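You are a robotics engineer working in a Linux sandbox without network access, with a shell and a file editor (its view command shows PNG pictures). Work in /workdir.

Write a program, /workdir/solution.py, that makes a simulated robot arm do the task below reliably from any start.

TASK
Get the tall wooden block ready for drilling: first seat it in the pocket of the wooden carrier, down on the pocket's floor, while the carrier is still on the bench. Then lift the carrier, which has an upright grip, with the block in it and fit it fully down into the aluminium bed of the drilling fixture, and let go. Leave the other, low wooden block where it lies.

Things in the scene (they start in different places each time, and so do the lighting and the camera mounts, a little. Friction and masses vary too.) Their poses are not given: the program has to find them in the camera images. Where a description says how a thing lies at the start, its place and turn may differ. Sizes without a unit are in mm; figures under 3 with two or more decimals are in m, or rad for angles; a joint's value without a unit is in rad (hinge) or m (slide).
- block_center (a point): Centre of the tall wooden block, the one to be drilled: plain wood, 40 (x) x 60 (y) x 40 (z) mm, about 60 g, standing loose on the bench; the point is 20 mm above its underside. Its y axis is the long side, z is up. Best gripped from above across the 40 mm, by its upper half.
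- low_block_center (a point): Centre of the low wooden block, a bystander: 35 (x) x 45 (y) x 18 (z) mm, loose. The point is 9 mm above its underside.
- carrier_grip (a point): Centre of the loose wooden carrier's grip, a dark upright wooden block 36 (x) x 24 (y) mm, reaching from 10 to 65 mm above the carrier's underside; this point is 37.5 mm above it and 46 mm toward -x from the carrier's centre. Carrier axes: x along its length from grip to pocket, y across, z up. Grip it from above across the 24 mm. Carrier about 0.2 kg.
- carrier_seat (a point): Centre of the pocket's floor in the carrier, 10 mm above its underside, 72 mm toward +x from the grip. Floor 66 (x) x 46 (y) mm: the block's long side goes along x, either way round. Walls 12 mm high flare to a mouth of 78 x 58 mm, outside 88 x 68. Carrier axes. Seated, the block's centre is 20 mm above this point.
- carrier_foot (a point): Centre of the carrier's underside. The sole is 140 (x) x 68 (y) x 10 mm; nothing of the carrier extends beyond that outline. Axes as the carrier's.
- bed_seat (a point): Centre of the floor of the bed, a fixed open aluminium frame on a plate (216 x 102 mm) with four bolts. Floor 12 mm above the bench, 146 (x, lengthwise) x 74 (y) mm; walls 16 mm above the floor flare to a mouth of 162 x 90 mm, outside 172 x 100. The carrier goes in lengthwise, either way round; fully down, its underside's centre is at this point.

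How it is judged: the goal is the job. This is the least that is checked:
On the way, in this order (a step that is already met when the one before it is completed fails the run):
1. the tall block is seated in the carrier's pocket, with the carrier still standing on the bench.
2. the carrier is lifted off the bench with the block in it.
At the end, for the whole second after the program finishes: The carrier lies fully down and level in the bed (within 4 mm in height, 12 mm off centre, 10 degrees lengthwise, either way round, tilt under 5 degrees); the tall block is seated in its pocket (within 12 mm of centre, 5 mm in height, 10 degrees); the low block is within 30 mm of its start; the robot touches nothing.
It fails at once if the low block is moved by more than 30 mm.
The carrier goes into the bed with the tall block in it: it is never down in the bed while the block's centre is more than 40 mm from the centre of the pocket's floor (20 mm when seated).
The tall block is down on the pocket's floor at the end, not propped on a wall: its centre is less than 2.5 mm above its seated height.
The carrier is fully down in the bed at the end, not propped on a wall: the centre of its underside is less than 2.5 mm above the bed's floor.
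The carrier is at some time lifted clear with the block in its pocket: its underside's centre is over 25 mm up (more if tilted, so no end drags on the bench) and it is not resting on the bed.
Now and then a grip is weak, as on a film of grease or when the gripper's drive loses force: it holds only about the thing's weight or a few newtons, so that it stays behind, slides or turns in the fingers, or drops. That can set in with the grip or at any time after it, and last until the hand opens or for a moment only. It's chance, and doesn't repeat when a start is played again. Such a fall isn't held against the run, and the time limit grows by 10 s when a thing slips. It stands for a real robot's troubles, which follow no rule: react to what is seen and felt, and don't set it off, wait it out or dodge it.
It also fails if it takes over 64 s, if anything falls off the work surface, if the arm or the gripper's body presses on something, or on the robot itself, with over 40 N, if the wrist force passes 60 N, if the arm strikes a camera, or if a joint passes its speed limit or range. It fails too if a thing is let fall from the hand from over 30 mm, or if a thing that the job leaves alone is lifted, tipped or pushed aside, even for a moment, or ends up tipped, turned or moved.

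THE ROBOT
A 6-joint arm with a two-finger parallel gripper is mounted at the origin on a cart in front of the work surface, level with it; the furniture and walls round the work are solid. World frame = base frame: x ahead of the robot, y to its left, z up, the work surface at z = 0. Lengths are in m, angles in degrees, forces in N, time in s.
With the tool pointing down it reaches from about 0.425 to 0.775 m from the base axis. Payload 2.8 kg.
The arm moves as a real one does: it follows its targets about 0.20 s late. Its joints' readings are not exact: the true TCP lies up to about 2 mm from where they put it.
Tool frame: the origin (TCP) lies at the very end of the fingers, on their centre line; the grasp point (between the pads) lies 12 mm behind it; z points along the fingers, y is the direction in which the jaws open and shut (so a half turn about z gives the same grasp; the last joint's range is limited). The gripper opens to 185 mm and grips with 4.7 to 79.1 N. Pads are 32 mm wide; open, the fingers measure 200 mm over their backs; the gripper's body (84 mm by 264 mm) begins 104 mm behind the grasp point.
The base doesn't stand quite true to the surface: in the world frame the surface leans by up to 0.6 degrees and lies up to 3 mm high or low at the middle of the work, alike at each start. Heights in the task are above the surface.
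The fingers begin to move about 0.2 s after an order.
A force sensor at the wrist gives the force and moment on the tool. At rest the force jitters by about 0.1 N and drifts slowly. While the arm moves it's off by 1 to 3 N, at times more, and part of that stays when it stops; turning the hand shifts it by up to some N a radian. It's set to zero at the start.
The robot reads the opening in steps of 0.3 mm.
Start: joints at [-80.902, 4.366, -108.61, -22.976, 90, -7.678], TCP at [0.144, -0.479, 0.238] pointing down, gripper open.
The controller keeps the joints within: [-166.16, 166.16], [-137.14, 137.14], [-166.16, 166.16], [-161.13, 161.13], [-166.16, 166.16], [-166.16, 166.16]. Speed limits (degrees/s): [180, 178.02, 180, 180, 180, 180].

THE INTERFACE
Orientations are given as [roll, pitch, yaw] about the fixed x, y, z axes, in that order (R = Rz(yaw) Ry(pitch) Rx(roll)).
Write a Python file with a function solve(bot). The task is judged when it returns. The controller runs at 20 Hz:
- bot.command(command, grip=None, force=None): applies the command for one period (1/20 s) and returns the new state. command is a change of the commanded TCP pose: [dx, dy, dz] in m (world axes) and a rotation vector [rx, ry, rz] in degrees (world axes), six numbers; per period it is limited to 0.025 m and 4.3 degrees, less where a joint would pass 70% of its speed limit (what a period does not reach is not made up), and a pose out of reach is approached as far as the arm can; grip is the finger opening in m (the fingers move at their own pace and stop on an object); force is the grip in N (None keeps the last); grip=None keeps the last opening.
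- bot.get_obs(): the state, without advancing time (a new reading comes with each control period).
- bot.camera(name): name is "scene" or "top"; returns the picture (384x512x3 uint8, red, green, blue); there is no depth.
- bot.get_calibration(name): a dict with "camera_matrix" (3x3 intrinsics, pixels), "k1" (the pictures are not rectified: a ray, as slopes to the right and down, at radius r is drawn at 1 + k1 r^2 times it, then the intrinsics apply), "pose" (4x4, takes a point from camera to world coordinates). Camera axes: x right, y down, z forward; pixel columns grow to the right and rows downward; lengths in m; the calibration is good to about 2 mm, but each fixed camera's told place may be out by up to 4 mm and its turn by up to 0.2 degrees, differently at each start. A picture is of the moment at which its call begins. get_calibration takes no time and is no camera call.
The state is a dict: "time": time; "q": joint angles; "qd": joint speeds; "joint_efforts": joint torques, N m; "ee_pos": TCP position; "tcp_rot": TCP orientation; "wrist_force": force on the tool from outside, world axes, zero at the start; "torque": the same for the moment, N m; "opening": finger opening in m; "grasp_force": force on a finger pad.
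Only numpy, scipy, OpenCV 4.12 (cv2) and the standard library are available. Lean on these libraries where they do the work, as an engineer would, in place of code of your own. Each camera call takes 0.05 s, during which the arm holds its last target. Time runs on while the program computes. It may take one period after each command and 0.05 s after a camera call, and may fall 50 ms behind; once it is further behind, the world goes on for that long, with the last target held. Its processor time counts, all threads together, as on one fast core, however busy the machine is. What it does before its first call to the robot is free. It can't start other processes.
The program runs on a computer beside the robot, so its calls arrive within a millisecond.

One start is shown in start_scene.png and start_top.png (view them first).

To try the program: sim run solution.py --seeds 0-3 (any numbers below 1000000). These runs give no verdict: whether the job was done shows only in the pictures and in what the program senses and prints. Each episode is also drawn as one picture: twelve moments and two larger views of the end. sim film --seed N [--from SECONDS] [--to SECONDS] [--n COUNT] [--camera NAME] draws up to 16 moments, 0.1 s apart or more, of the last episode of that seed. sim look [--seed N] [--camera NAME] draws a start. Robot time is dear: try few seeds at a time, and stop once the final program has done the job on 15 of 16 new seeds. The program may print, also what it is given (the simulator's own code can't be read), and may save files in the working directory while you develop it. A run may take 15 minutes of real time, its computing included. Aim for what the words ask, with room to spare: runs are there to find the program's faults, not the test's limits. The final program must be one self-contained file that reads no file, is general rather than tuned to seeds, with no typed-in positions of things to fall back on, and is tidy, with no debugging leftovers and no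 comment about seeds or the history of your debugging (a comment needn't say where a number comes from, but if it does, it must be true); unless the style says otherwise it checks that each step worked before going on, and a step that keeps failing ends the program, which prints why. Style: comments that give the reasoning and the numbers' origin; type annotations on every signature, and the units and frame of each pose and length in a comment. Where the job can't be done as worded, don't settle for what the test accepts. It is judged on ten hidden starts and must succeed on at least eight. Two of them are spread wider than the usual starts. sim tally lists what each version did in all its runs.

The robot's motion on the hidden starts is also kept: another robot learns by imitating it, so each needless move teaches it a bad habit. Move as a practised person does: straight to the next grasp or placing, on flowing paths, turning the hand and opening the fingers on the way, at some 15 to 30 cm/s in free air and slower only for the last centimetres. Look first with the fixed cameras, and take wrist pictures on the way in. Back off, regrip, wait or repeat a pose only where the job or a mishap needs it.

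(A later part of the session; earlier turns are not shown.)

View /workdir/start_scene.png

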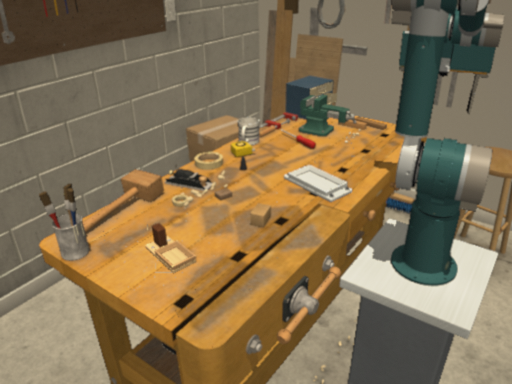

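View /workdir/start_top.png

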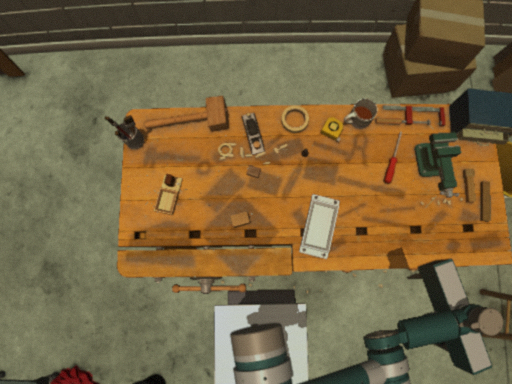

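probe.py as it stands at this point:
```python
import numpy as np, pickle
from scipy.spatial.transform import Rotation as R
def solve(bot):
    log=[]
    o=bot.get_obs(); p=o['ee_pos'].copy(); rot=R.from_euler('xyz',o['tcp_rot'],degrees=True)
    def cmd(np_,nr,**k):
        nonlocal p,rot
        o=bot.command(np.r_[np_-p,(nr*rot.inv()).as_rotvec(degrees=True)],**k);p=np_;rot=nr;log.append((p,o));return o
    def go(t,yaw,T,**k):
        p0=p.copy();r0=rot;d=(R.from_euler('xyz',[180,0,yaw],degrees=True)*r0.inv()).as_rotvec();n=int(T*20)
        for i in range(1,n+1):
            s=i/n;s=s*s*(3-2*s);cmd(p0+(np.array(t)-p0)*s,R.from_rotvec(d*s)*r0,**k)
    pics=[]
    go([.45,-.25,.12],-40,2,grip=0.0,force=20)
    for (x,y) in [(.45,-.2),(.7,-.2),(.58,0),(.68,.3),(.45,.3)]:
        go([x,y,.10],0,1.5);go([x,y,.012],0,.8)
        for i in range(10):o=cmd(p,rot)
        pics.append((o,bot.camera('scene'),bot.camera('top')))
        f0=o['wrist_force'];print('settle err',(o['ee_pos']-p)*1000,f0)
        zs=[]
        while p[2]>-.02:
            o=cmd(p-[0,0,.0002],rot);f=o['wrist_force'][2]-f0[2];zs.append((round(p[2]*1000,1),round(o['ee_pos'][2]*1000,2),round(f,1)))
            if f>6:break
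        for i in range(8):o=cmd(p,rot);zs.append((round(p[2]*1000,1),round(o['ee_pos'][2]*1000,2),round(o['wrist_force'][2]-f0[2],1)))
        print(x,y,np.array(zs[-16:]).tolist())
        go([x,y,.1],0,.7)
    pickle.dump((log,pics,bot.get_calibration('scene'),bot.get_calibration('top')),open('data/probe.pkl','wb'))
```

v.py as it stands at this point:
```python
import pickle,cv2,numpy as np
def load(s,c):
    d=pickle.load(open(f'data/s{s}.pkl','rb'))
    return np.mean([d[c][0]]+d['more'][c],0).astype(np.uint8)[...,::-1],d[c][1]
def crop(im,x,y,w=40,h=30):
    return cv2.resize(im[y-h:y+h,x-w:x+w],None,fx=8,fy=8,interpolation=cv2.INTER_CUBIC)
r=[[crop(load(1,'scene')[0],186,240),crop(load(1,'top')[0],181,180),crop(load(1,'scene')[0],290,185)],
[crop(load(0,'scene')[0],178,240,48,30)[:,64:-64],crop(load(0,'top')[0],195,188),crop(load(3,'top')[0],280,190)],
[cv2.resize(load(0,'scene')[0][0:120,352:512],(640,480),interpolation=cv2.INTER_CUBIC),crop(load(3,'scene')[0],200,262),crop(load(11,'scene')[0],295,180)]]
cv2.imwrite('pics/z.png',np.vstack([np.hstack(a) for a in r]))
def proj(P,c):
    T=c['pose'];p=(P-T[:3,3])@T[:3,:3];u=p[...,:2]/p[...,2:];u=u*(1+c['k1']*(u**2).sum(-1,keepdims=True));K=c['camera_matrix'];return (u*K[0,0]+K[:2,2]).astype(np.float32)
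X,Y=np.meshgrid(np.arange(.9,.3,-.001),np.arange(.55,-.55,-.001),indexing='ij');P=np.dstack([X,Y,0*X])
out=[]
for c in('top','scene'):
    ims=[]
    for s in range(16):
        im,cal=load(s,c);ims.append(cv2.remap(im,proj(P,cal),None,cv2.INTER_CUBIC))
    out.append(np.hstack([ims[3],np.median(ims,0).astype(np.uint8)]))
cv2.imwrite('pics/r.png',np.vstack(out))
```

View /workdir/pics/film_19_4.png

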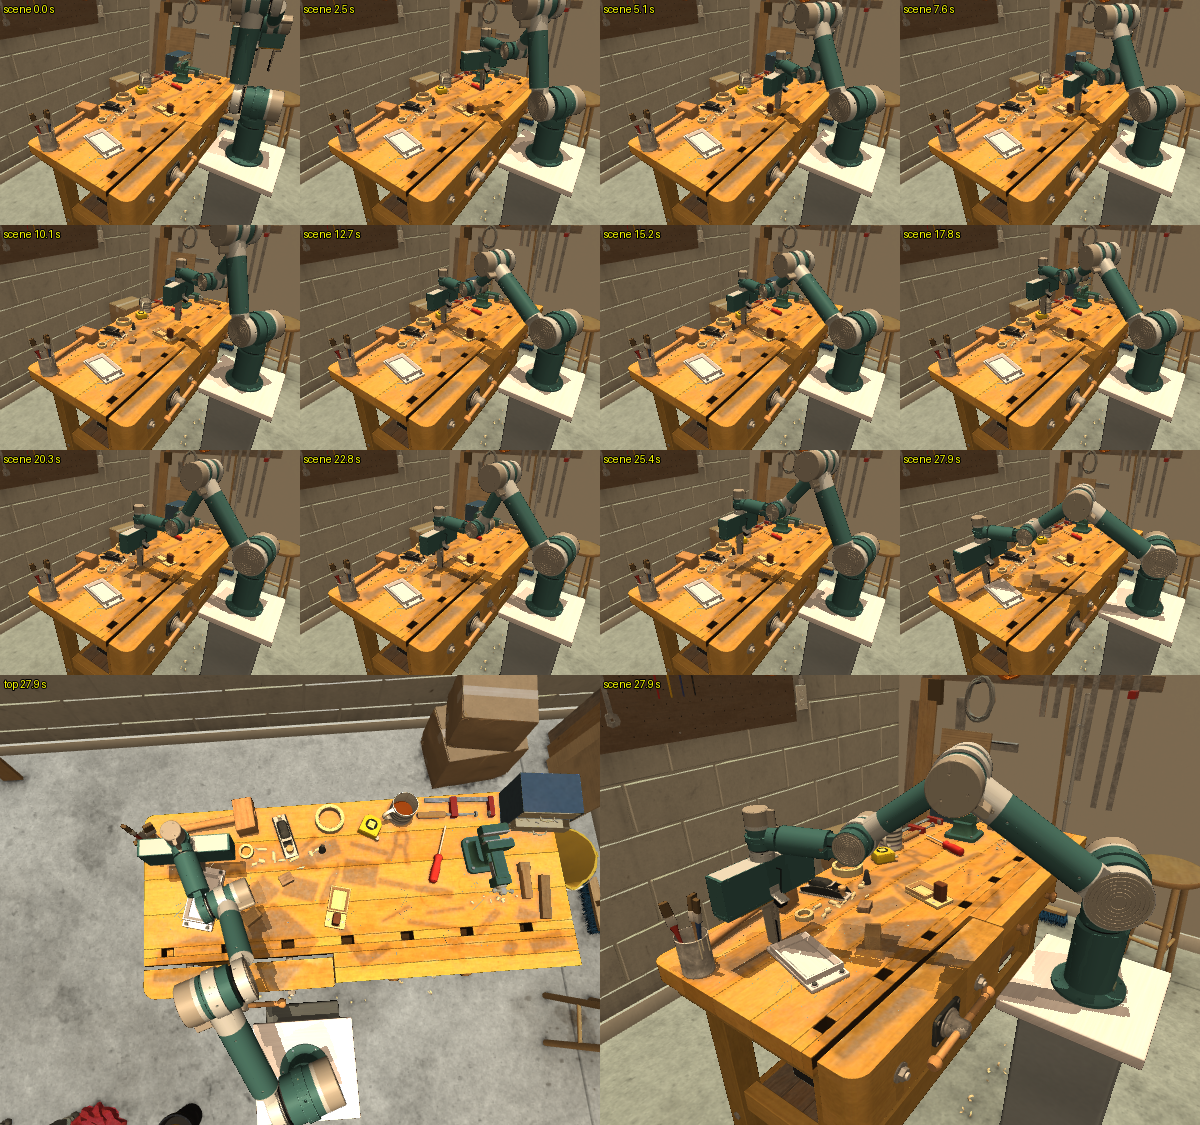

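```bash
cd /workdir; sed -i 's/for (x,y) in .*/for (x,y) in [(.45,-.2),(.68,-.22),(.66,.08),(.66,.35),(.5,.38),(.46,.12)]:/; s/go(\[x,y,.012\],0,.8)/go([x,y,.006],0,.8)/; s/zs\[-16:\]/zs[-10:-7]/' probe.py; sim run probe.py --seeds 3
python3 - <<'E'
import pickle,numpy as np,cv2
np.set_printoptions(precision=1,suppress=True,linewidth=170)
log,pics,cs,ct=pickle.load(open('data/probe.pkl','rb'))
for p,o in log[:105:2]: print(round(o['time'],2),p*1000,(o['ee_pos']-p)*1000,o['wrist_force'],o['torque']*100,round(o['opening']*1000,1),round(o['grasp_force'],1),o['tcp_rot'])
cv2.imwrite('pics/z.png',np.vstack([np.hstack([cv2.resize(im[60:300,80:400,::-1],None,fx=2.8,fy=2.8,interpolation=cv2.INTER_CUBIC) for im in pics[i][1:]]) for i in (0,4)]))
E
```

View /workdir/pics/z.png

```text
seed 3: ran (38.1 s)
  peaks (forces smoothed over 0.04 s; joint_speed as a share of its limit): {'wrist_N': 26.31, 'joint_speed': 0.28}
  printed:
    settle err [ 0.30017887 -1.0164814   1.57188655] [-1.43119214  0.1441373  -0.2828335 ]
    0.45 -0.2 [[-3.0, -1.46, -0.0], [-3.2, -1.54, 11.6], [-3.2, -1.55, 13.2]]
    settle err [ 0.49975869 -0.54675013  1.70205039] [-1.24383855  0.07891594 -0.12400829]
    0.68 -0.22 [[-3.8, -2.27, 0.1], [-4.0, -2.28, 6.4], [-4.0, -2.31, 6.7]]
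    settle err [ 0.44956895 -0.52641175  1.68087429] [-1.26785825  0.23251453 -0.10895977]
    0.66 0.08 [[-1.2, 0.31, 0.0], [-1.4, 0.23, 6.8], [-1.4, 0.21, 8.0]]
    settle err [ 0.35222686 -0.17563291  1.69826252] [-1.158272    0.30446696 -0.26933987]
    0.66 0.35 [[0.8, 2.39, 3.3], [0.6, 2.36, 6.0], [0.6, 2.38, 3.1]]
    settle err [ 0.41141039 -0.29499236  1.71348862] [-1.27965311  0.19511192  0.06918447]
    0.5 0.38 [[1.6, 3.16, 0.0], [1.4, 3.02, 6.1], [1.4, 3.02, 8.8]]
    settle err [ 0.55160196 -0.38640112  1.76230699] [-1.09298764  0.10019654 -0.27771888]
    0.46 0.12 [[-0.4, 1.12, 0.5], [-0.6, 1.08, 12.2], [-0.6, 1.06, 13.8]]
seed 3 drawn, picture: /workdir/pics/film_20_3.png
1 run
0.05 [ 144.8 -477.8  237.5] [-0.6 -0.4  0.2] [ 0.  -0.1  0.1] [ 0.   0.6 -0.2] 184.7 0.0 [-180.     0.1  -73.2]
0.15 [ 149.2 -474.6  235.8] [-4.9 -3.7  1.9] [ 0.  -0.  -0.1] [ 1.1 -0.4 -1. ] 184.7 0.0 [-180.     0.1  -73.2]
0.25 [ 157.4 -468.4  232.6] [-11.6  -9.7   5.3] [-1.  -0.3  0. ] [-4.1  5.2 -0.4] 180.6 0.0 [-180.    0.  -73.]
0.35 [ 169.1 -459.7  228.2] [-17.9 -15.6   8.6] [-0.9 -0.7 -0.1] [-6.7  5.9 -0.7] 164.1 0.0 [180.   -0.1 -72.5]
0.45 [ 183.7 -448.8  222.5] [-23.6 -19.1  10.2] [-0.9 -0.7 -0.2] [-3.2  5.2  0.1] 145.7 0.0 [180.   -0.  -71.5]
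0.55 [ 200.9 -435.9  215.9] [-28.5 -22.6  12. ] [-0.4 -0.   0.7] [-2.8  2.9 -0. ] 127.0 0.0 [180.   -0.  -70.2]
0.65 [ 220.2 -421.6  208.5] [-32.8 -25.9  13.8] [-0.3 -0.1  0.3] [-1.6  3.8 -0.7] 108.3 0.0 [180.   -0.  -68.6]
0.75 [ 241.  -406.   200.5] [-36.3 -28.8  15.3] [-0.5 -0.2  0.3] [-0.6  2.2 -0.9] 89.2 0.0 [180.   -0.1 -66.7]
0.85 [ 263.  -389.6  192. ] [-39.1 -31.   16.6] [-0.3  1.5 -0.8] [-2.1  1.3 -1.2] 70.5 0.0 [180.   -0.1 -64.6]
0.95 [ 285.7 -372.7  183.3] [-41.  -32.8  19.1] [-0.4  0.1 -0.1] [ 0.4  2.5 -0. ] 51.8 0.0 [180.   -0.3 -62.4]
1.05 [ 308.6 -355.6  174.4] [-41.9 -33.9  20.4] [-0.5  0.5 -1.1] [ 1.5  2.  -1. ] 33.1 0.0 [180.   -0.4 -60. ]
1.15 [ 331.3 -338.6  165.7] [-42.1 -34.   20.5] [-0.7  0.3 -0.4] [ 1.9  0.1 -0.7] 14.0 0.0 [180.   -0.4 -57.6]
1.25 [ 353.3 -322.2  157.2] [-41.5 -33.5  20.2] [-0.6 -0.2  0.4] [ 2.3  0.4 -1.9] 1.9 0.0 [180.   -0.4 -55.1]
1.35 [ 374.1 -306.7  149.2] [-40.  -32.3  19.5] [-0.6 -0.3  0.9] [ 1.7 -0.5 -0.2] 0.3 0.0 [180.   -0.4 -52.7]
1.45 [ 393.4 -292.3  141.8] [-37.7 -30.4  18.6] [ 0.8 -0.1  0.1] [ 3.4 -0.1  0. ] 0.3 0.0 [-180.    -0.4  -50.3]
1.55 [ 410.5 -279.5  135.2] [-34.8 -27.3  16.8] [ 0.3 -1.  -0.1] [ 0.9 -3.   0.3] 0.3 0.0 [-180.    -0.3  -48.1]
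1.65 [ 425.2 -268.5  129.6] [-32.5 -22.3  13. ] [-1.1  0.6 -0.2] [ 5.1 -0.8 -0.1] 0.3 0.0 [-180.   -0.  -46.]
1.75 [ 436.9 -259.8  125.1] [-28.3 -17.8  10.3] [ 0.2 -0.   0.2] [ 3.2 -3.6  0.1] 0.3 0.0 [180.    0.1 -44.2]
1.85 [ 445.1 -253.7  121.9] [-22.3 -13.4   8.2] [-0.2 -0.4 -0.1] [ 4.  -4.6 -0.5] 0.3 0.0 [180.    0.1 -42.6]
1.95 [ 449.4 -250.4  120.2] [-15.3  -8.5   5.7] [ 0.2 -0.3 -0.3] [ 5.1 -4.9  0.4] 0.3 0.0 [-180.     0.1  -41.4]
2.05 [ 450.  -249.8  119.9] [-7.5 -4.2  3.2] [-0.5  0.7 -0.3] [ 5.4 -6.4 -1.5] 0.3 0.0 [-180.    -0.   -40.6]
2.15 [ 450.  -248.6  119.4] [-3.  -2.9  2.2] [-0.5  0.4 -0.1] [ 2.5 -4.4 -0.3] 0.3 0.0 [-180.    -0.1  -40.2]
2.25 [ 450.  -246.3  118.5] [-1.2 -4.   2.4] [-0.6  0.4 -0.3] [ 2.1  0.5 -0.7] 0.3 0.0 [-180.    -0.1  -39.7]
2.35 [ 450.  -243.1  117.2] [ 0.4 -6.2  4. ] [-0.5  0.4 -0.3] [ 0.9  1.3 -0.3] 0.3 0.0 [-180.    -0.3  -38.4]
2.45 [ 450.  -239.2  115.7] [ 2.2 -8.9  6.1] [-0.6 -0.3  0.3] [-0.6 -1.4 -0.6] 0.3 0.0 [-180.    -0.5  -36.4]
2.55 [ 450.  -234.8  113.9] [  2.5 -10.2   6.7] [-1.1 -0.1  0.1] [ 0.7  1.8 -0.4] 0.3 0.0 [180.   -0.5 -33.9]
2.65 [ 450. -230.  112.] [  2.4 -11.1   6.9] [-0.3  0.4 -0.9] [ 1.1  1.8 -0.4] 0.3 0.0 [180.   -0.5 -30.8]
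2.75 [ 450. -225.  110.] [  2.4 -11.7   7.2] [-0.6  0.1 -0.1] [ 2.1  0.2 -0.9] 0.3 0.0 [179.9  -0.5 -27.3]
2.85 [ 450. -220.  108.] [  2.5 -11.9   7.3] [-0.4  0.  -0.1] [ 2.5  1.  -0.7] 0.3 0.0 [179.9  -0.5 -23.6]
2.95 [ 450.  -215.2  106.1] [  2.4 -11.8   7.2] [-1.2 -0.  -0.5] [1.9 1.1 1.4] 0.3 0.0 [179.9  -0.5 -19.7]
3.05 [ 450.  -210.8  104.3] [  2.5 -11.4   7. ] [-1.3 -0.3 -0.2] [3.  1.3 0.5] 0.3 0.0 [179.8  -0.5 -15.8]
3.15 [ 450.  -206.9  102.8] [  2.4 -10.6   6.6] [-1.5  0.4 -0.2] [2.4 1.5 1.2] 0.3 0.0 [179.8  -0.5 -12.1]
3.25 [ 450.  -203.7  101.5] [ 2.4 -9.5  6.2] [-0.9 -0.1 -0.5] [ 2.6  1.6 -0.6] 0.3 0.0 [179.8  -0.4  -8.7]
3.35 [ 450.  -201.4  100.6] [ 2.4 -8.1  5.5] [-1.3 -0.1 -0.5] [ 2.8  1.5 -0.7] 0.3 0.0 [179.8  -0.4  -5.7]
3.45 [ 450.  -200.2  100.1] [ 2.4 -6.2  4.8] [-1.6  0.3 -0.3] [ 4.3  0.6 -0.3] 0.3 0.0 [179.8  -0.4  -3.3]
3.55 [ 450.  -200.    98.9] [ 2.1 -4.1  4.7] [-1.6  0.7  0.1] [4.  1.4 0.5] 0.3 0.0 [179.8  -0.4  -1.6]
3.65 [ 450.  -200.    91.3] [ 1.5 -2.5 10.8] [-1.3 -0.1  0.3] [ 3.7  2.8 -0.5] 0.3 0.0 [179.8  -0.3  -0.7]
3.75 [ 450.  -200.    78.2] [ 1.5 -2.  20.2] [-1.4  0.4  0.9] [2.2 2.1 0. ] 0.3 0.0 [179.8  -0.3  -0.3]
3.85 [ 450.  -200.    61.8] [ 1.5 -1.8 28. ] [-1.6 -0.1  0.5] [2.8 1.7 0.6] 0.3 0.0 [179.8  -0.3  -0.1]
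3.95 [ 450.  -200.    44.2] [ 1.5 -1.8 32.5] [-1.1  0.2  0.6] [2.  1.6 0.2] 0.3 0.0 [179.8  -0.3  -0.1]
4.05 [ 450.  -200.    27.8] [ 1.3 -1.6 33. ] [-1.4 -0.2  0.5] [1.9 1.3 0. ] 0.3 0.0 [179.8  -0.2  -0. ]
4.15 [ 450.  -200.    14.7] [ 0.9 -1.4 29.3] [-0.8 -0.  -0.7] [1.1 1.4 0.2] 0.3 0.0 [179.9  -0.2  -0. ]
4.25 [ 450.  -200.     7.1] [ 0.4 -1.1 21.3] [-1.1 -0.2 -0.6] [ 2.5  0.9 -1. ] 0.3 0.0 [180.   -0.1  -0. ]
4.35 [ 450. -200.    6.] [-0.2 -0.7 10.2] [-1.4 -0.4 -1.3] [1.8 0.2 0.1] 0.3 0.0 [-180.    0.   -0.]
4.45 [ 450. -200.    6.] [-0.6 -0.5  3.6] [-1.6  0.1 -0.6] [1.8 0.9 0.2] 0.3 0.0 [-179.9    0.1   -0. ]
4.55 [ 450. -200.    6.] [-0.2 -0.8  1.9] [-1.3  0.2 -0.2] [ 1.3 -0.3 -0.6] 0.3 0.0 [180.  -0.  -0.]
4.65 [ 450. -200.    6.] [ 0.4 -1.   1.9] [-1.3  0.2 -0. ] [ 1.5 -0.  -0.3] 0.3 0.0 [179.9  -0.2  -0. ]
4.75 [ 450. -200.    6.] [ 0.4 -1.   1.7] [-1.3  0.1 -0. ] [ 1.5  2.4 -0.7] 0.3 0.0 [179.9  -0.2  -0. ]
4.95 [ 450.  -200.     5.8] [ 0.2 -0.8  1.4] [-1.6  0.3 -0.1] [ 3.   2.3 -0.5] 0.3 0.0 [179.9  -0.1  -0. ]
5.05 [ 450.  -200.     5.4] [ 0.1 -0.7  1.6] [-1.4  0.1 -0.2] [ 1.5  1.1 -0.2] 0.3 0.0 [180.   -0.1  -0. ]
5.15 [ 450. -200.    5.] [ 0.2 -0.5  1.6] [-1.3  0.1 -0.2] [ 2.3  1.3 -0.5] 0.3 0.0 [180.   -0.1   0. ]
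5.25 [ 450.  -200.     4.6] [ 0.2 -0.4  1.6] [-1.3  0.1 -0.2] [ 2.2 -0.   0.5] 0.3 0.0 [180.   -0.1   0. ]
5.35 [ 450.  -200.     4.2] [ 0.1 -0.4  1.5] [-1.1  0.2 -0.2] [ 0.6  1.9 -0.5] 0.3 0.0 [180.   -0.1   0. ]
```

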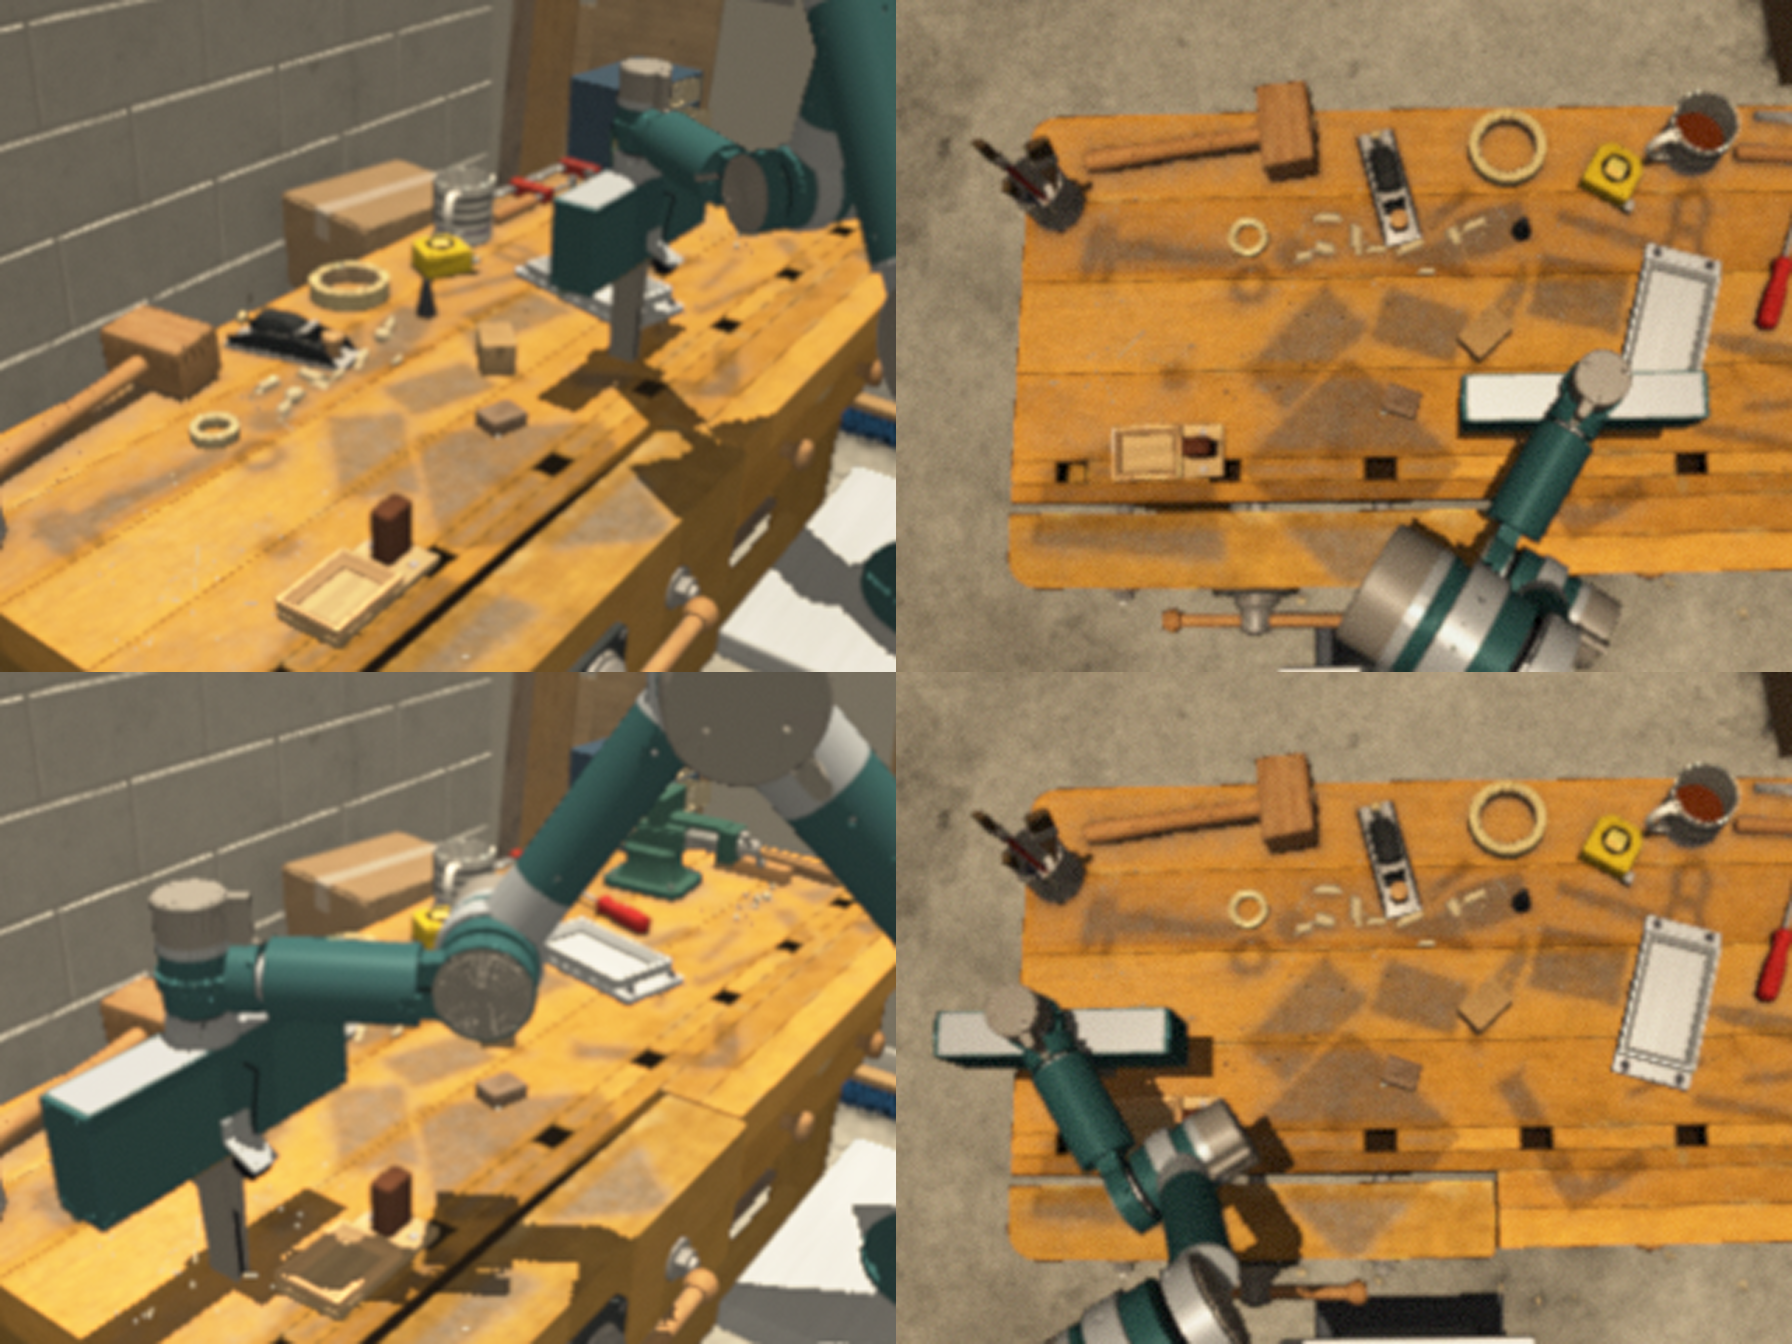

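```bash
cd /workdir; python3 - <<'E'
import numpy as np
D=np.array([[.45,-.2,-1.54],[.68,-.22,-2.28],[.66,.08,.23],[.66,.35,2.38],[.5,.38,3.02],[.46,.12,1.08],[.7,-.2,-2.16],[.58,0,-.21]])
A=np.c_[np.ones(8),D[:,:2]];c=np.linalg.lstsq(A,D[:,2],rcond=None)[0];print(c,A@c-D[:,2])
E
cat > p1.py <<'E'
"""Seat the tall block in the carrier, then fit the loaded carrier into the drilling fixture's bed.

Things are found by fitting their known shapes to the two fixed cameras' pictures. Both
placings end on a felt touch at the expected height. After anything unexpected the arm sets
down what it holds, clears the view, looks again and goes on from what it sees.

Units are m, rad, N and s unless a comment says otherwise. A pose is a 4x4 matrix that takes
points from a thing's own frame to the bench frame, which is the world frame tipped so that the
work surface is z = 0. A thing's frame has its origin at the centre of its underside, x along
its long side and z up. The hand's frame has its origin at the fingertips (the TCP), y along the
jaws' travel and z up the fingers, so an upright hand has the same axes as the thing it grips.
"""
from __future__ import annotations

from dataclasses import dataclass, replace
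from itertools import product
from typing import Any, Callable, Sequence

import cv2
import numpy as np
from scipy import ndimage
from scipy.optimize import least_squares
from scipy.spatial.transform import Rotation

Array = np.ndarray

# Processor time of all threads counts against the clock, so more threads only add overhead.
cv2.setNumThreads(1)


class Failure(Exception):
    """The job cannot go on; the message says why."""


# ---------------------------------------------------------------------------------------------
# Poses and shapes
# ---------------------------------------------------------------------------------------------

def pose_at(x: float = 0.0, y: float = 0.0, z: float = 0.0, yaw: float = 0.0,
            pitch: float = 0.0, roll: float = 0.0) -> Array:
    """Pose from a position (m) and angles (rad), with R = Rz(yaw) Ry(pitch) Rx(roll)."""
    pose = np.eye(4)
    pose[:3, :3] = Rotation.from_euler("xyz", [roll, pitch, yaw]).as_matrix()
    pose[:3, 3] = x, y, z
    return pose


def nudged(pose: Array, step: Array) -> Array:
    """The pose shifted by step[:3] (m) and turned about its origin by step[3:] (rad), bench axes."""
    out = pose.copy()
    out[:3, :3] = cv2.Rodrigues(np.asarray(step[3:], float))[0] @ pose[:3, :3]
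    out[:3, 3] += step[:3]
    return out


def apply(pose: Array, points: Array) -> Array:
    """Points (..., 3; m) taken from the pose's own frame to its parent frame."""
    return np.asarray(points) @ pose[:3, :3].T + pose[:3, 3]


def yaw_of(pose: Array) -> float:
    """Heading of the pose's x axis (rad)."""
    return float(np.arctan2(pose[1, 0], pose[0, 0]))


def tilt_of(pose: Array) -> float:
    """Angle between the pose's z axis and its parent's (rad)."""
    return float(np.arccos(np.clip(pose[2, 2], -1.0, 1.0)))


def wrap(angle: float, period: float = 2 * np.pi) -> float:
    """The angle (rad) brought within half a period of zero."""
    return (angle + period / 2) % period - period / 2


# The surface in the robot's world frame, from touching it with the fingertips at eight spots:
# z = 1.4 mm - 0.0028 x + 0.0081 y. The task says that it is alike at each start.
WORLD_FROM_BENCH = pose_at(z=0.0014, pitch=0.0028, roll=0.0081)
BENCH_FROM_WORLD = np.linalg.inv(WORLD_FROM_BENCH)


def rectangle(length: float, width: float, z: float, x: float = 0.0, y: float = 0.0) -> Array:
    """Corners (4, 3; m) of a level rectangle centred on (x, y), anticlockwise from above."""
    signs = np.array([[1, 1], [-1, 1], [-1, -1], [1, -1]])
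    return np.c_[signs * [length / 2, width / 2] + [x, y], np.full(4, z)]


def band(first: Array, second: Array) -> list[Array]:
    """The four faces between two rectangles; they face outward if the second is the higher."""
    return [np.array([first[i - 1], first[i], second[i], second[i - 1]]) for i in range(4)]


def box(length: float, width: float, low: float, high: float, x: float = 0.0,
        y: float = 0.0) -> list[Array]:
    """The top, sides and bottom of a box that reaches from z = low to z = high (m)."""
    bottom, top = rectangle(length, width, low, x, y), rectangle(length, width, high, x, y)
    return [top, *band(bottom, top), bottom[::-1]]


def funnel(floor: tuple[float, float], mouth: tuple[float, float], outside: tuple[float, float],
           low: float, high: float, x: float = 0.0) -> list[Array]:
    """The outer, rim and flared inner faces of four walls from z = low to z = high (m)."""
    rim, lip = rectangle(*outside, high, x), rectangle(*mouth, high, x)
    return [*band(rectangle(*outside, low, x), rim), *band(rim, lip),
            *band(lip, rectangle(*floor, low, x))]


# Sizes (m, each in the thing's own frame) from the task's description.
BLOCK_SIZE = (0.060, 0.040, 0.040)
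LOW_BLOCK_SIZE = (0.045, 0.035, 0.018)
SOLE_SIZE = (0.140, 0.068, 0.010)
PLATE_SIZE = (0.216, 0.102, 0.012)
GRIP_X, GRIP_WIDTH, GRIP_TOP = -0.046, 0.024, 0.065
POCKET_X, POCKET_RIM = 0.026, 0.022
BED_RIM = 0.028
BLOCK_IN_CARRIER = pose_at(x=POCKET_X, z=SOLE_SIZE[2])
CARRIER_IN_BED = pose_at(z=PLATE_SIZE[2])

# A shape is an array (faces, 4 corners, 3; m), corners anticlockwise as seen from outside.
BLOCK = np.array(box(*BLOCK_SIZE[:2], 0.0, BLOCK_SIZE[2]))
LOW_BLOCK = np.array(box(*LOW_BLOCK_SIZE[:2], 0.0, LOW_BLOCK_SIZE[2]))
CARRIER = np.array(
    box(*SOLE_SIZE[:2], 0.0, SOLE_SIZE[2])
    + box(0.036, GRIP_WIDTH, SOLE_SIZE[2], GRIP_TOP, GRIP_X)
    + funnel((0.066, 0.046), (0.078, 0.058), (0.088, 0.068), SOLE_SIZE[2], POCKET_RIM, POCKET_X))
BED = np.array(
    box(*PLATE_SIZE[:2], 0.0, PLATE_SIZE[2])
    + funnel((0.146, 0.074), (0.162, 0.090), (0.172, 0.100), PLATE_SIZE[2], BED_RIM))


@dataclass(frozen=True)
class Thing:
    """A shape (own frame) at a pose (bench frame)."""
    shape: Array
    pose: Array


# ---------------------------------------------------------------------------------------------
# Cameras
# ---------------------------------------------------------------------------------------------

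@dataclass(frozen=True)
class View:
    """A picture (float RGB) and the camera that took it; pose is camera to bench frame."""
    image: Array
    focal: float   # pixels
    centre: Array  # pixels
    k1: float
    pose: Array

    @property
    def eye(self) -> Array:
        """The camera's position (m, bench frame)."""
        return self.pose[:3, 3]

    def project(self, points: Array) -> Array:
        """Pixels (..., 2) at which bench-frame points (..., 3; m) are drawn."""
        local = (points - self.eye) @ self.pose[:3, :3]
        slope = local[..., :2] / local[..., 2:]
        bend = 1 + self.k1 * (slope[..., :1] ** 2 + slope[..., 1:] ** 2)
        return slope * (bend * self.focal) + self.centre

    def rays(self, pixels: Array) -> Array:
        """Bench-frame directions (..., 3) of pixels, scaled to unit depth."""
        drawn = slope = (pixels - self.centre) / self.focal
        for _ in range(4):  # the distortion is under 7 %, so this settles fast
            slope = drawn / (1 + self.k1 * (slope[..., :1] ** 2 + slope[..., 1:] ** 2))
        return slope @ self.pose[:3, :2].T + self.pose[:3, 2]

    def locate(self, pixels: Array, z: float = 0.0) -> Array:
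        """Bench-frame points (m) seen at the pixels, given that they are z (m) above the bench."""
        rays = self.rays(pixels)
        return self.eye + rays * ((z - self.eye[2]) / rays[..., 2:])

    def sample(self, points: Array) -> Array:
        """Colours (rows, columns, 3) seen at a 2-D array of bench-frame points (m)."""
        return cv2.remap(self.image, self.project(points).astype(np.float32), None,
                         cv2.INTER_LINEAR, borderMode=cv2.BORDER_REPLICATE)


# The part of the bench that is searched (m, bench frame): all of it within the arm's reach of
# 0.775 m, on a grid a little finer than the top camera's 3.6 mm pixels.
CELL = 0.003
GRID = np.stack(np.meshgrid(np.arange(0.31, 0.82, CELL), np.arange(-0.56, 0.56, CELL), [0.0],
                            indexing="ij"), axis=-1)[:, :, 0]
# Standard deviations of a told camera pose (m, rad): the task's limits of 4 mm and 0.2 degrees,
# taken as even spreads.
CAMERA_SPREAD = np.array([0.004] * 3 + [np.radians(0.2)] * 3) / np.sqrt(3)


@dataclass(frozen=True)
class Matches:
    """Marks on the bench as seen in both pictures (pixels), with 2x2 weights (1/m, bench x, y)."""
    top: Array
    side: Array
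    weights: Array


def match_bench(top: View, side: View) -> Matches:
    """Pair up stains, seams and dog holes between the two pictures, each laid flat on the bench."""
    def texture(view: View) -> Array:
        grey = np.log(view.sample(GRID)[..., :2].sum(axis=-1) + 40)
        return cv2.GaussianBlur(grey, None, 1.0) - cv2.GaussianBlur(grey, None, 5.0)

    from_top, from_side = texture(top), texture(side)
    half, reach = 12, 8  # cells: 75 mm patches; 24 mm covers both cameras' errors, seen aslant
    edge = half + reach
    points, shifts, weights = [], [], []
    for i, j in product(range(edge, GRID.shape[0] - edge, half),
                        range(edge, GRID.shape[1] - edge, half)):
        score = cv2.matchTemplate(from_side[i - edge:i + edge + 1, j - edge:j + edge + 1],
                                  from_top[i - half:i + half + 1, j - half:j + half + 1],
                                  cv2.TM_CCOEFF_NORMED)
        _, best, _, (b, a) = cv2.minMaxLoc(score)
        if best < 0.8 or not (0 < a < 2 * reach and 0 < b < 2 * reach):
            continue
        s = score[a - 1:a + 2, b - 1:b + 2].astype(float)
        cross = (s[0, 2] + s[2, 0] - s[0, 0] - s[2, 2]) / 4
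        sharpness = np.array([[2 * best - s[0, 1] - s[2, 1], cross],
                              [cross, 2 * best - s[1, 0] - s[1, 2]]])
        values, axes = np.linalg.eigh(sharpness)
        if values[0] <= 0:
            continue
        peak = np.linalg.solve(sharpness, [(s[2, 1] - s[0, 1]) / 2, (s[1, 2] - s[1, 0]) / 2])
        points.append(GRID[i, j])
        shifts.append([*(np.array([a, b]) - reach + peak.clip(-1, 1)) * CELL, 0.0])
        # A seam fixes only the direction across it: weigh by the peak's sharpness, such that
        # a crisp mark counts as good to about 1.5 mm.
        weights.append(np.sqrt(values / 0.1)[:, None] * axes.T / 0.0015)
    if len(points) < 8:
        raise Failure("the two cameras' pictures of the bench do not match")
    points = np.array(points)
    return Matches(top.project(points), side.project(points + shifts), np.array(weights))


def register(top: View, side: View, matches: Matches,
             sighting: tuple[Array, Array] | None = None) -> tuple[View, View]:
    """Correct the told camera poses as little as makes them agree on the bench's marks.

    A sighting is a point on the robot (m, bench frame) and its pixel in the top picture; it
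    ties both cameras to the robot.
    """
    def corrected(errors: Array) -> tuple[View, View]:
        return (replace(top, pose=nudged(top.pose, errors[:6] * CAMERA_SPREAD)),
                replace(side, pose=nudged(side.pose, errors[6:] * CAMERA_SPREAD)))

    def residuals(errors: Array) -> Array:
        above, beside = corrected(errors)
        gaps = (above.locate(matches.top) - beside.locate(matches.side))[:, :2]
        gaps = np.einsum("nij,nj->ni", matches.weights, gaps).ravel()
        parts = [errors, gaps * trust]
        if sighting is not None:
            parts.append((above.project(sighting[0]) - sighting[1]) / 0.15)  # pixels
        return np.concatenate(parts)

    errors, trust = np.zeros(12), np.ones(2 * len(matches.top))
    for scale in (3.0, 1.5, 1.0, 1.0):  # marks on raised things disagree, and lose their weight
        errors = least_squares(residuals, errors, method="lm", max_nfev=2).x
        misfit = np.hypot(*(residuals(errors)[12:12 + len(trust)] / trust).reshape(-1, 2).T)
        trust = np.repeat(1 / (1 + (misfit / scale) ** 2), 2)
    return corrected(errors)


# ---------------------------------------------------------------------------------------------
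# Fitting a shape to the pictures
# ---------------------------------------------------------------------------------------------

FINE = 4     # drawn points per pixel, each way
BLUR = 0.8   # pixels: about the softness of edges in the pictures
ON_LEVEL = (0, 1, 5)           # a thing that stands level can only shift in x, y and turn about z
ANY_WAY = (0, 1, 2, 3, 4, 5)


def normals_of(faces: Array) -> Array:
    """Outward unit normals (n, 3) of faces (n, 4, 3)."""
    normals = np.cross(faces[:, 1] - faces[:, 0], faces[:, 2] - faces[:, 1])
    return normals / np.linalg.norm(normals, axis=1, keepdims=True)


class Window:
    """The part of one picture round a thing, where drawings of the thing are compared with it."""

    def __init__(self, view: View, thing: Thing, others: Sequence[Thing]) -> None:
        corners = view.project(apply(thing.pose, thing.shape)).reshape(-1, 2)
        limit = np.array(view.image.shape[1::-1])
        self.low = np.clip(corners.min(axis=0).astype(int) - 7, 0, limit - 8)
        high = np.clip(corners.max(axis=0).astype(int) + 9, self.low + 8, limit)
        self.view = view
        self.image = view.image[self.low[1]:high[1], self.low[0]:high[0]]
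        columns, rows = np.meshgrid(*map(np.arange, self.low, high))
        self.rays = view.rays(np.dstack([columns, rows])).astype(np.float32)
        self.fine_rays = cv2.resize(self.rays, None, fx=FINE, fy=FINE)
        self.pixel_index = np.kron(np.arange(rows.size).reshape(rows.shape),
                                   np.ones((FINE, FINE), int))
        self.others_nearness = np.zeros(self.pixel_index.shape, np.float32)
        for other in others:
            self.draw(other, self.others_nearness)

    def draw(self, thing: Thing, nearness: Array) -> Array:
        """Draw into a buffer of inverse depths (1/m); returns each point's face number, or 0."""
        faces = apply(thing.pose, thing.shape)
        normals = normals_of(faces)
        offsets = np.einsum("ij,ij->i", faces[:, 0] - self.view.eye, normals)
        outlines = (self.view.project(faces) - self.low + 0.5) * FINE - 0.5
        lows = np.maximum(outlines.min(axis=1).astype(int), 0)
        highs = np.minimum(outlines.max(axis=1).astype(int) + 2, nearness.shape[::-1])
        labels = np.zeros(nearness.shape, np.uint8)
        for k in np.flatnonzero((offsets < -0.005) & (highs > lows).all(axis=1)):
            area = np.s_[lows[k, 1]:highs[k, 1], lows[k, 0]:highs[k, 0]]
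            near = cv2.transform(self.fine_rays[area], normals[k:k + 1] / offsets[k])
            mask = np.zeros(near.shape, np.uint8)
            cv2.fillConvexPoly(mask, np.rint((outlines[k] - lows[k]) * 16).astype(np.int32), 1,
                               shift=4)
            front = (mask > 0) & (near > nearness[area])
            np.copyto(nearness[area], near, where=front)
            labels[area][front] = k + 1
        return labels

    def compare(self, thing: Thing) -> tuple[Array, Array, Array]:
        """Draw the thing in the face colours that suit the picture best.

        Returns, for the pixels on and next to it, picture less drawing (n, 3), the drawing's
        change with the six pose steps of nudged() (n, 3, 6), and each pixel's share on the thing.
        """
        nearness = self.others_nearness.copy()
        labels = self.draw(thing, nearness)
        rows, columns = self.image.shape[:2]
        count = len(thing.shape) + 1
        cover = np.bincount((self.pixel_index * count + labels).ravel(),
                            minlength=rows * columns * count).reshape(rows, columns, count)
        cover = cover[..., 1:][..., cover[..., 1:].any(axis=(0, 1))].astype(np.float32) / FINE ** 2
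        if cover.shape[2] == 0:
            return np.zeros((0, 3)), np.zeros((0, 3, 6)), np.zeros(0)
        cover = cv2.GaussianBlur(cover, (5, 5), BLUR).reshape(rows, columns, -1)
        share = cover.sum(axis=2)

        # What lies behind the outline is guessed from the pixels just outside it.
        outside = (share < 0.04).astype(np.float32)
        spread = np.dstack([self.image * outside[..., None], outside])
        spread = cv2.GaussianBlur(spread, None, 1.0) + 1e-3 * cv2.GaussianBlur(spread, None, 3.0)
        behind = spread[..., :3] / (spread[..., 3:] + 1e-9)

        used = share > 0.02
        design = cover[used]
        target = self.image[used] - (1 - share[used, None]) * behind[used]
        # A face seen edge-on could take any colour, so each is drawn a little toward the mean
        # colour at its place.
        mean = design.T @ self.image[used] / (design.sum(axis=0)[:, None] + 1e-6)
        colours = np.linalg.solve(design.T @ design + 0.1 * np.eye(design.shape[1]),
                                  design.T @ target + 0.1 * mean).clip(0, 255)
        drawing = (cover @ colours + (1 - share[..., None]) * behind).astype(np.float32)

        # The drawing moves with the thing; its guessed surroundings do not.
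        def slope(dx: int, dy: int) -> Array:
            def of(layer: Array) -> Array:
                return cv2.Sobel(layer, -1, dx, dy, ksize=1, scale=0.5)[used]
            return of(drawing) - (1 - share[used, None]) * of(behind)

        own = cv2.dilate(nearness * (labels > 0), np.ones((5, 5)))[FINE // 2::FINE, FINE // 2::FINE]
        own = np.where(own > 0, own, cv2.dilate(own, np.ones((7, 7))))[used].clip(0.1)
        points = self.view.eye + self.rays[used] / own[:, None]
        shift = 1e-4  # m, for the derivative of the projection
        flow = (self.view.project(points[:, None] + shift * np.eye(3))
                - self.view.project(points)[:, None]).transpose(0, 2, 1) / shift
        flow = np.dstack([flow, np.cross((points - thing.pose[:3, 3])[:, None], flow)])
        change = -np.dstack([slope(1, 0), slope(0, 1)]) @ flow
        return (self.image - drawing)[used], change, share[used]


def fit(views: Sequence[View], thing: Thing, others: Sequence[Thing] = (),
        freedom: Sequence[int] = ON_LEVEL, rounds: int = 6) -> tuple[Thing, float]:
    """Refine a pose that is right to a pixel or two, by Gauss-Newton on picture less drawing.

    Also returns the misfit: what is left unexplained, as a share of the edges' strength.
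    """
    windows = [Window(view, thing, others) for view in views]
    freedom = list(freedom)
    damping = np.diag(np.array([1 / 0.004] * 3 + [1 / 0.15] * 3)[freedom] ** 2)  # 1/m, 1/rad
    for _ in range(rounds):
        errors, changes, _ = map(np.concatenate, zip(*(w.compare(thing) for w in windows)))
        # 12 grey levels allows for grain and noise; shadows and bolts lie beyond, and count less.
        weights = 1 / np.sqrt(12.0 ** 2 + (errors ** 2).mean(axis=1))
        system = (changes[..., freedom] * weights[:, None, None]).reshape(-1, len(freedom))
        step = np.zeros(6)
        step[freedom] = np.linalg.solve(system.T @ system + damping,
                                        system.T @ (errors * weights[:, None]).ravel())
        thing = Thing(thing.shape, nudged(thing.pose, step))
        if np.abs(step[:3]).max() < 1e-4 and np.abs(step[3:]).max() < 2e-3:
            break
    strength = np.linalg.norm(changes[..., :3], axis=(1, 2)).sum() * CELL
    return thing, float(np.linalg.norm(errors, axis=1).sum() / (strength + 1e-6))
E
cat > dev.py <<'E'
import pickle,cv2,numpy as np,time
np.set_printoptions(precision=1,suppress=True,linewidth=170)
def mk(S,im,c): return S.View(im.astype(np.float32),c['camera_matrix'][0,0],c['camera_matrix'][:2,2],c['k1'],S.BENCH_FROM_WORLD@c['pose'])
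def load(S,s):
    d=pickle.load(open(f'data/s{s}.pkl','rb'))
    return [mk(S,np.mean([d[c][0]]+d['more'][c][:1],0),d[c][1]) for c in('top','scene')]
def overlay(S,v,things,centre,r=26,k=6):
    c=v.project(centre).astype(int);lo=c-r
    im=cv2.getRectSubPix(v.image.astype(np.uint8),(2*r+1,2*r+1),tuple(map(float,c)))
    im=cv2.resize(im[...,::-1],None,fx=k,fy=k,interpolation=cv2.INTER_CUBIC)
    for t in things:
        if t is None: continue
        F=S.apply(t.pose,t.shape);n=S.normals_of(F)
        for f,nn in zip(F,n):
            if (f[0]-v.eye)@nn<0: cv2.polylines(im,[np.rint(((v.project(f)-lo+.5)*k-.5)*16).astype(np.int32)],True,(255,80,0),1,cv2.LINE_AA,4)
    return im
E
cat > t1.py <<'E'
import p1 as S
from dev import *
out=[]
for s in range(16):
    t,d=load(S,s);t0=time.process_time();m=S.match_bench(t,d);t1=time.process_time();T,D=S.register(t,d,m);t2=time.process_time()
    P=np.array([[.4,.23,0],[.4,-.37,0],[.62,-.23,0]])
    g=np.linalg.norm(T.locate(m.top)-D.locate(m.side),axis=1)
    print(s,len(m.top),round(t1-t0,3),round(t2-t1,3),(t.locate(T.project(P))-P)[:,:2].ravel()*1000,np.percentile(g,[50,80])*1000)
    a,b=[cv2.GaussianBlur(np.log(v.sample(S.GRID)+20),None,k) for v,k in((T,1),(D,.5))]
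    df=b-a; u=(df*100+128).clip(0,255).astype(np.uint8); df=u.astype(float)-cv2.medianBlur(u,51)
    out.append((df*2+128).clip(0,255).astype(np.uint8)[::-1,::-1,::-1])
cv2.imwrite('pics/z.png',cv2.resize(np.vstack([np.hstack(out[i:i+3]) for i in range(0,15,3)]),None,fx=1.7,fy=1.7))
E
OMP_NUM_THREADS=1 python3 t1.py
```

View /workdir/pics/z.png

```text
[ 1.25444835 -2.56333087  8.08527432] [ 0.02389459  0.012623   -0.02052809  0.01249598  0.02518715 -0.03445094
  0.00306187 -0.02228356]
0 161 0.093 0.016 [5.2 1.1 5.  1.  5.2 0.9] [1.3 3.1]
1 166 0.093 0.014 [ 0.3  2.5 -0.2  2.   0.1  1.9] [1.6 4. ]
2 181 0.097 0.025 [ 5.1 -0.7  4.2 -1.2  4.7 -1.5] [1.5 2.8]
3 143 0.132 0.015 [ 0.1 -3.2  0.2 -2.8  0.  -2.8] [1.3 3.3]
4 172 0.097 0.022 [ 2.1 -1.4 -0.1 -0.9  0.2 -1.9] [1.5 3.2]
5 159 0.092 0.022 [ 0.2 -3.7 -0.8 -3.2 -0.7 -3.7] [1.8 3.9]
6 163 0.089 0.022 [ 0.6 -2.   0.4 -1.7  0.4 -1.8] [1.5 3.1]
7 158 0.083 0.019 [ 3.3 -0.8  3.7 -1.   3.8 -0.8] [1.5 3.7]
8 176 0.103 0.017 [ 1.3 -2.2  0.4 -1.8  0.4 -2.2] [1.4 3.3]
9 186 0.097 0.018 [ 7.6 -0.2  6.3 -0.1  6.8 -0.7] [1.6 4.2]
10 170 0.093 0.017 [ 2.8 -0.6  2.7 -0.4  2.7 -0.5] [1.1 2.6]
11 178 0.091 0.015 [ 0.3 -2.  -0.1 -1.7 -0.1 -1.9] [1.2 2.7]
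12 169 0.098 0.028 [4.2 0.9 2.9 1.  3.3 0.4] [1.4 2.7]
13 161 0.124 0.028 [ 3.9 -0.5  3.7 -0.3  3.7 -0.5] [1.2 3. ]
14 177 0.126 0.027 [-0.6  1.1 -0.4  0.9 -0.4  1. ] [1.1 3. ]
15 183 0.13 0.025 [2.6 2.8 3.  2.5 3.1 2.6] [1.7 3.9]
```

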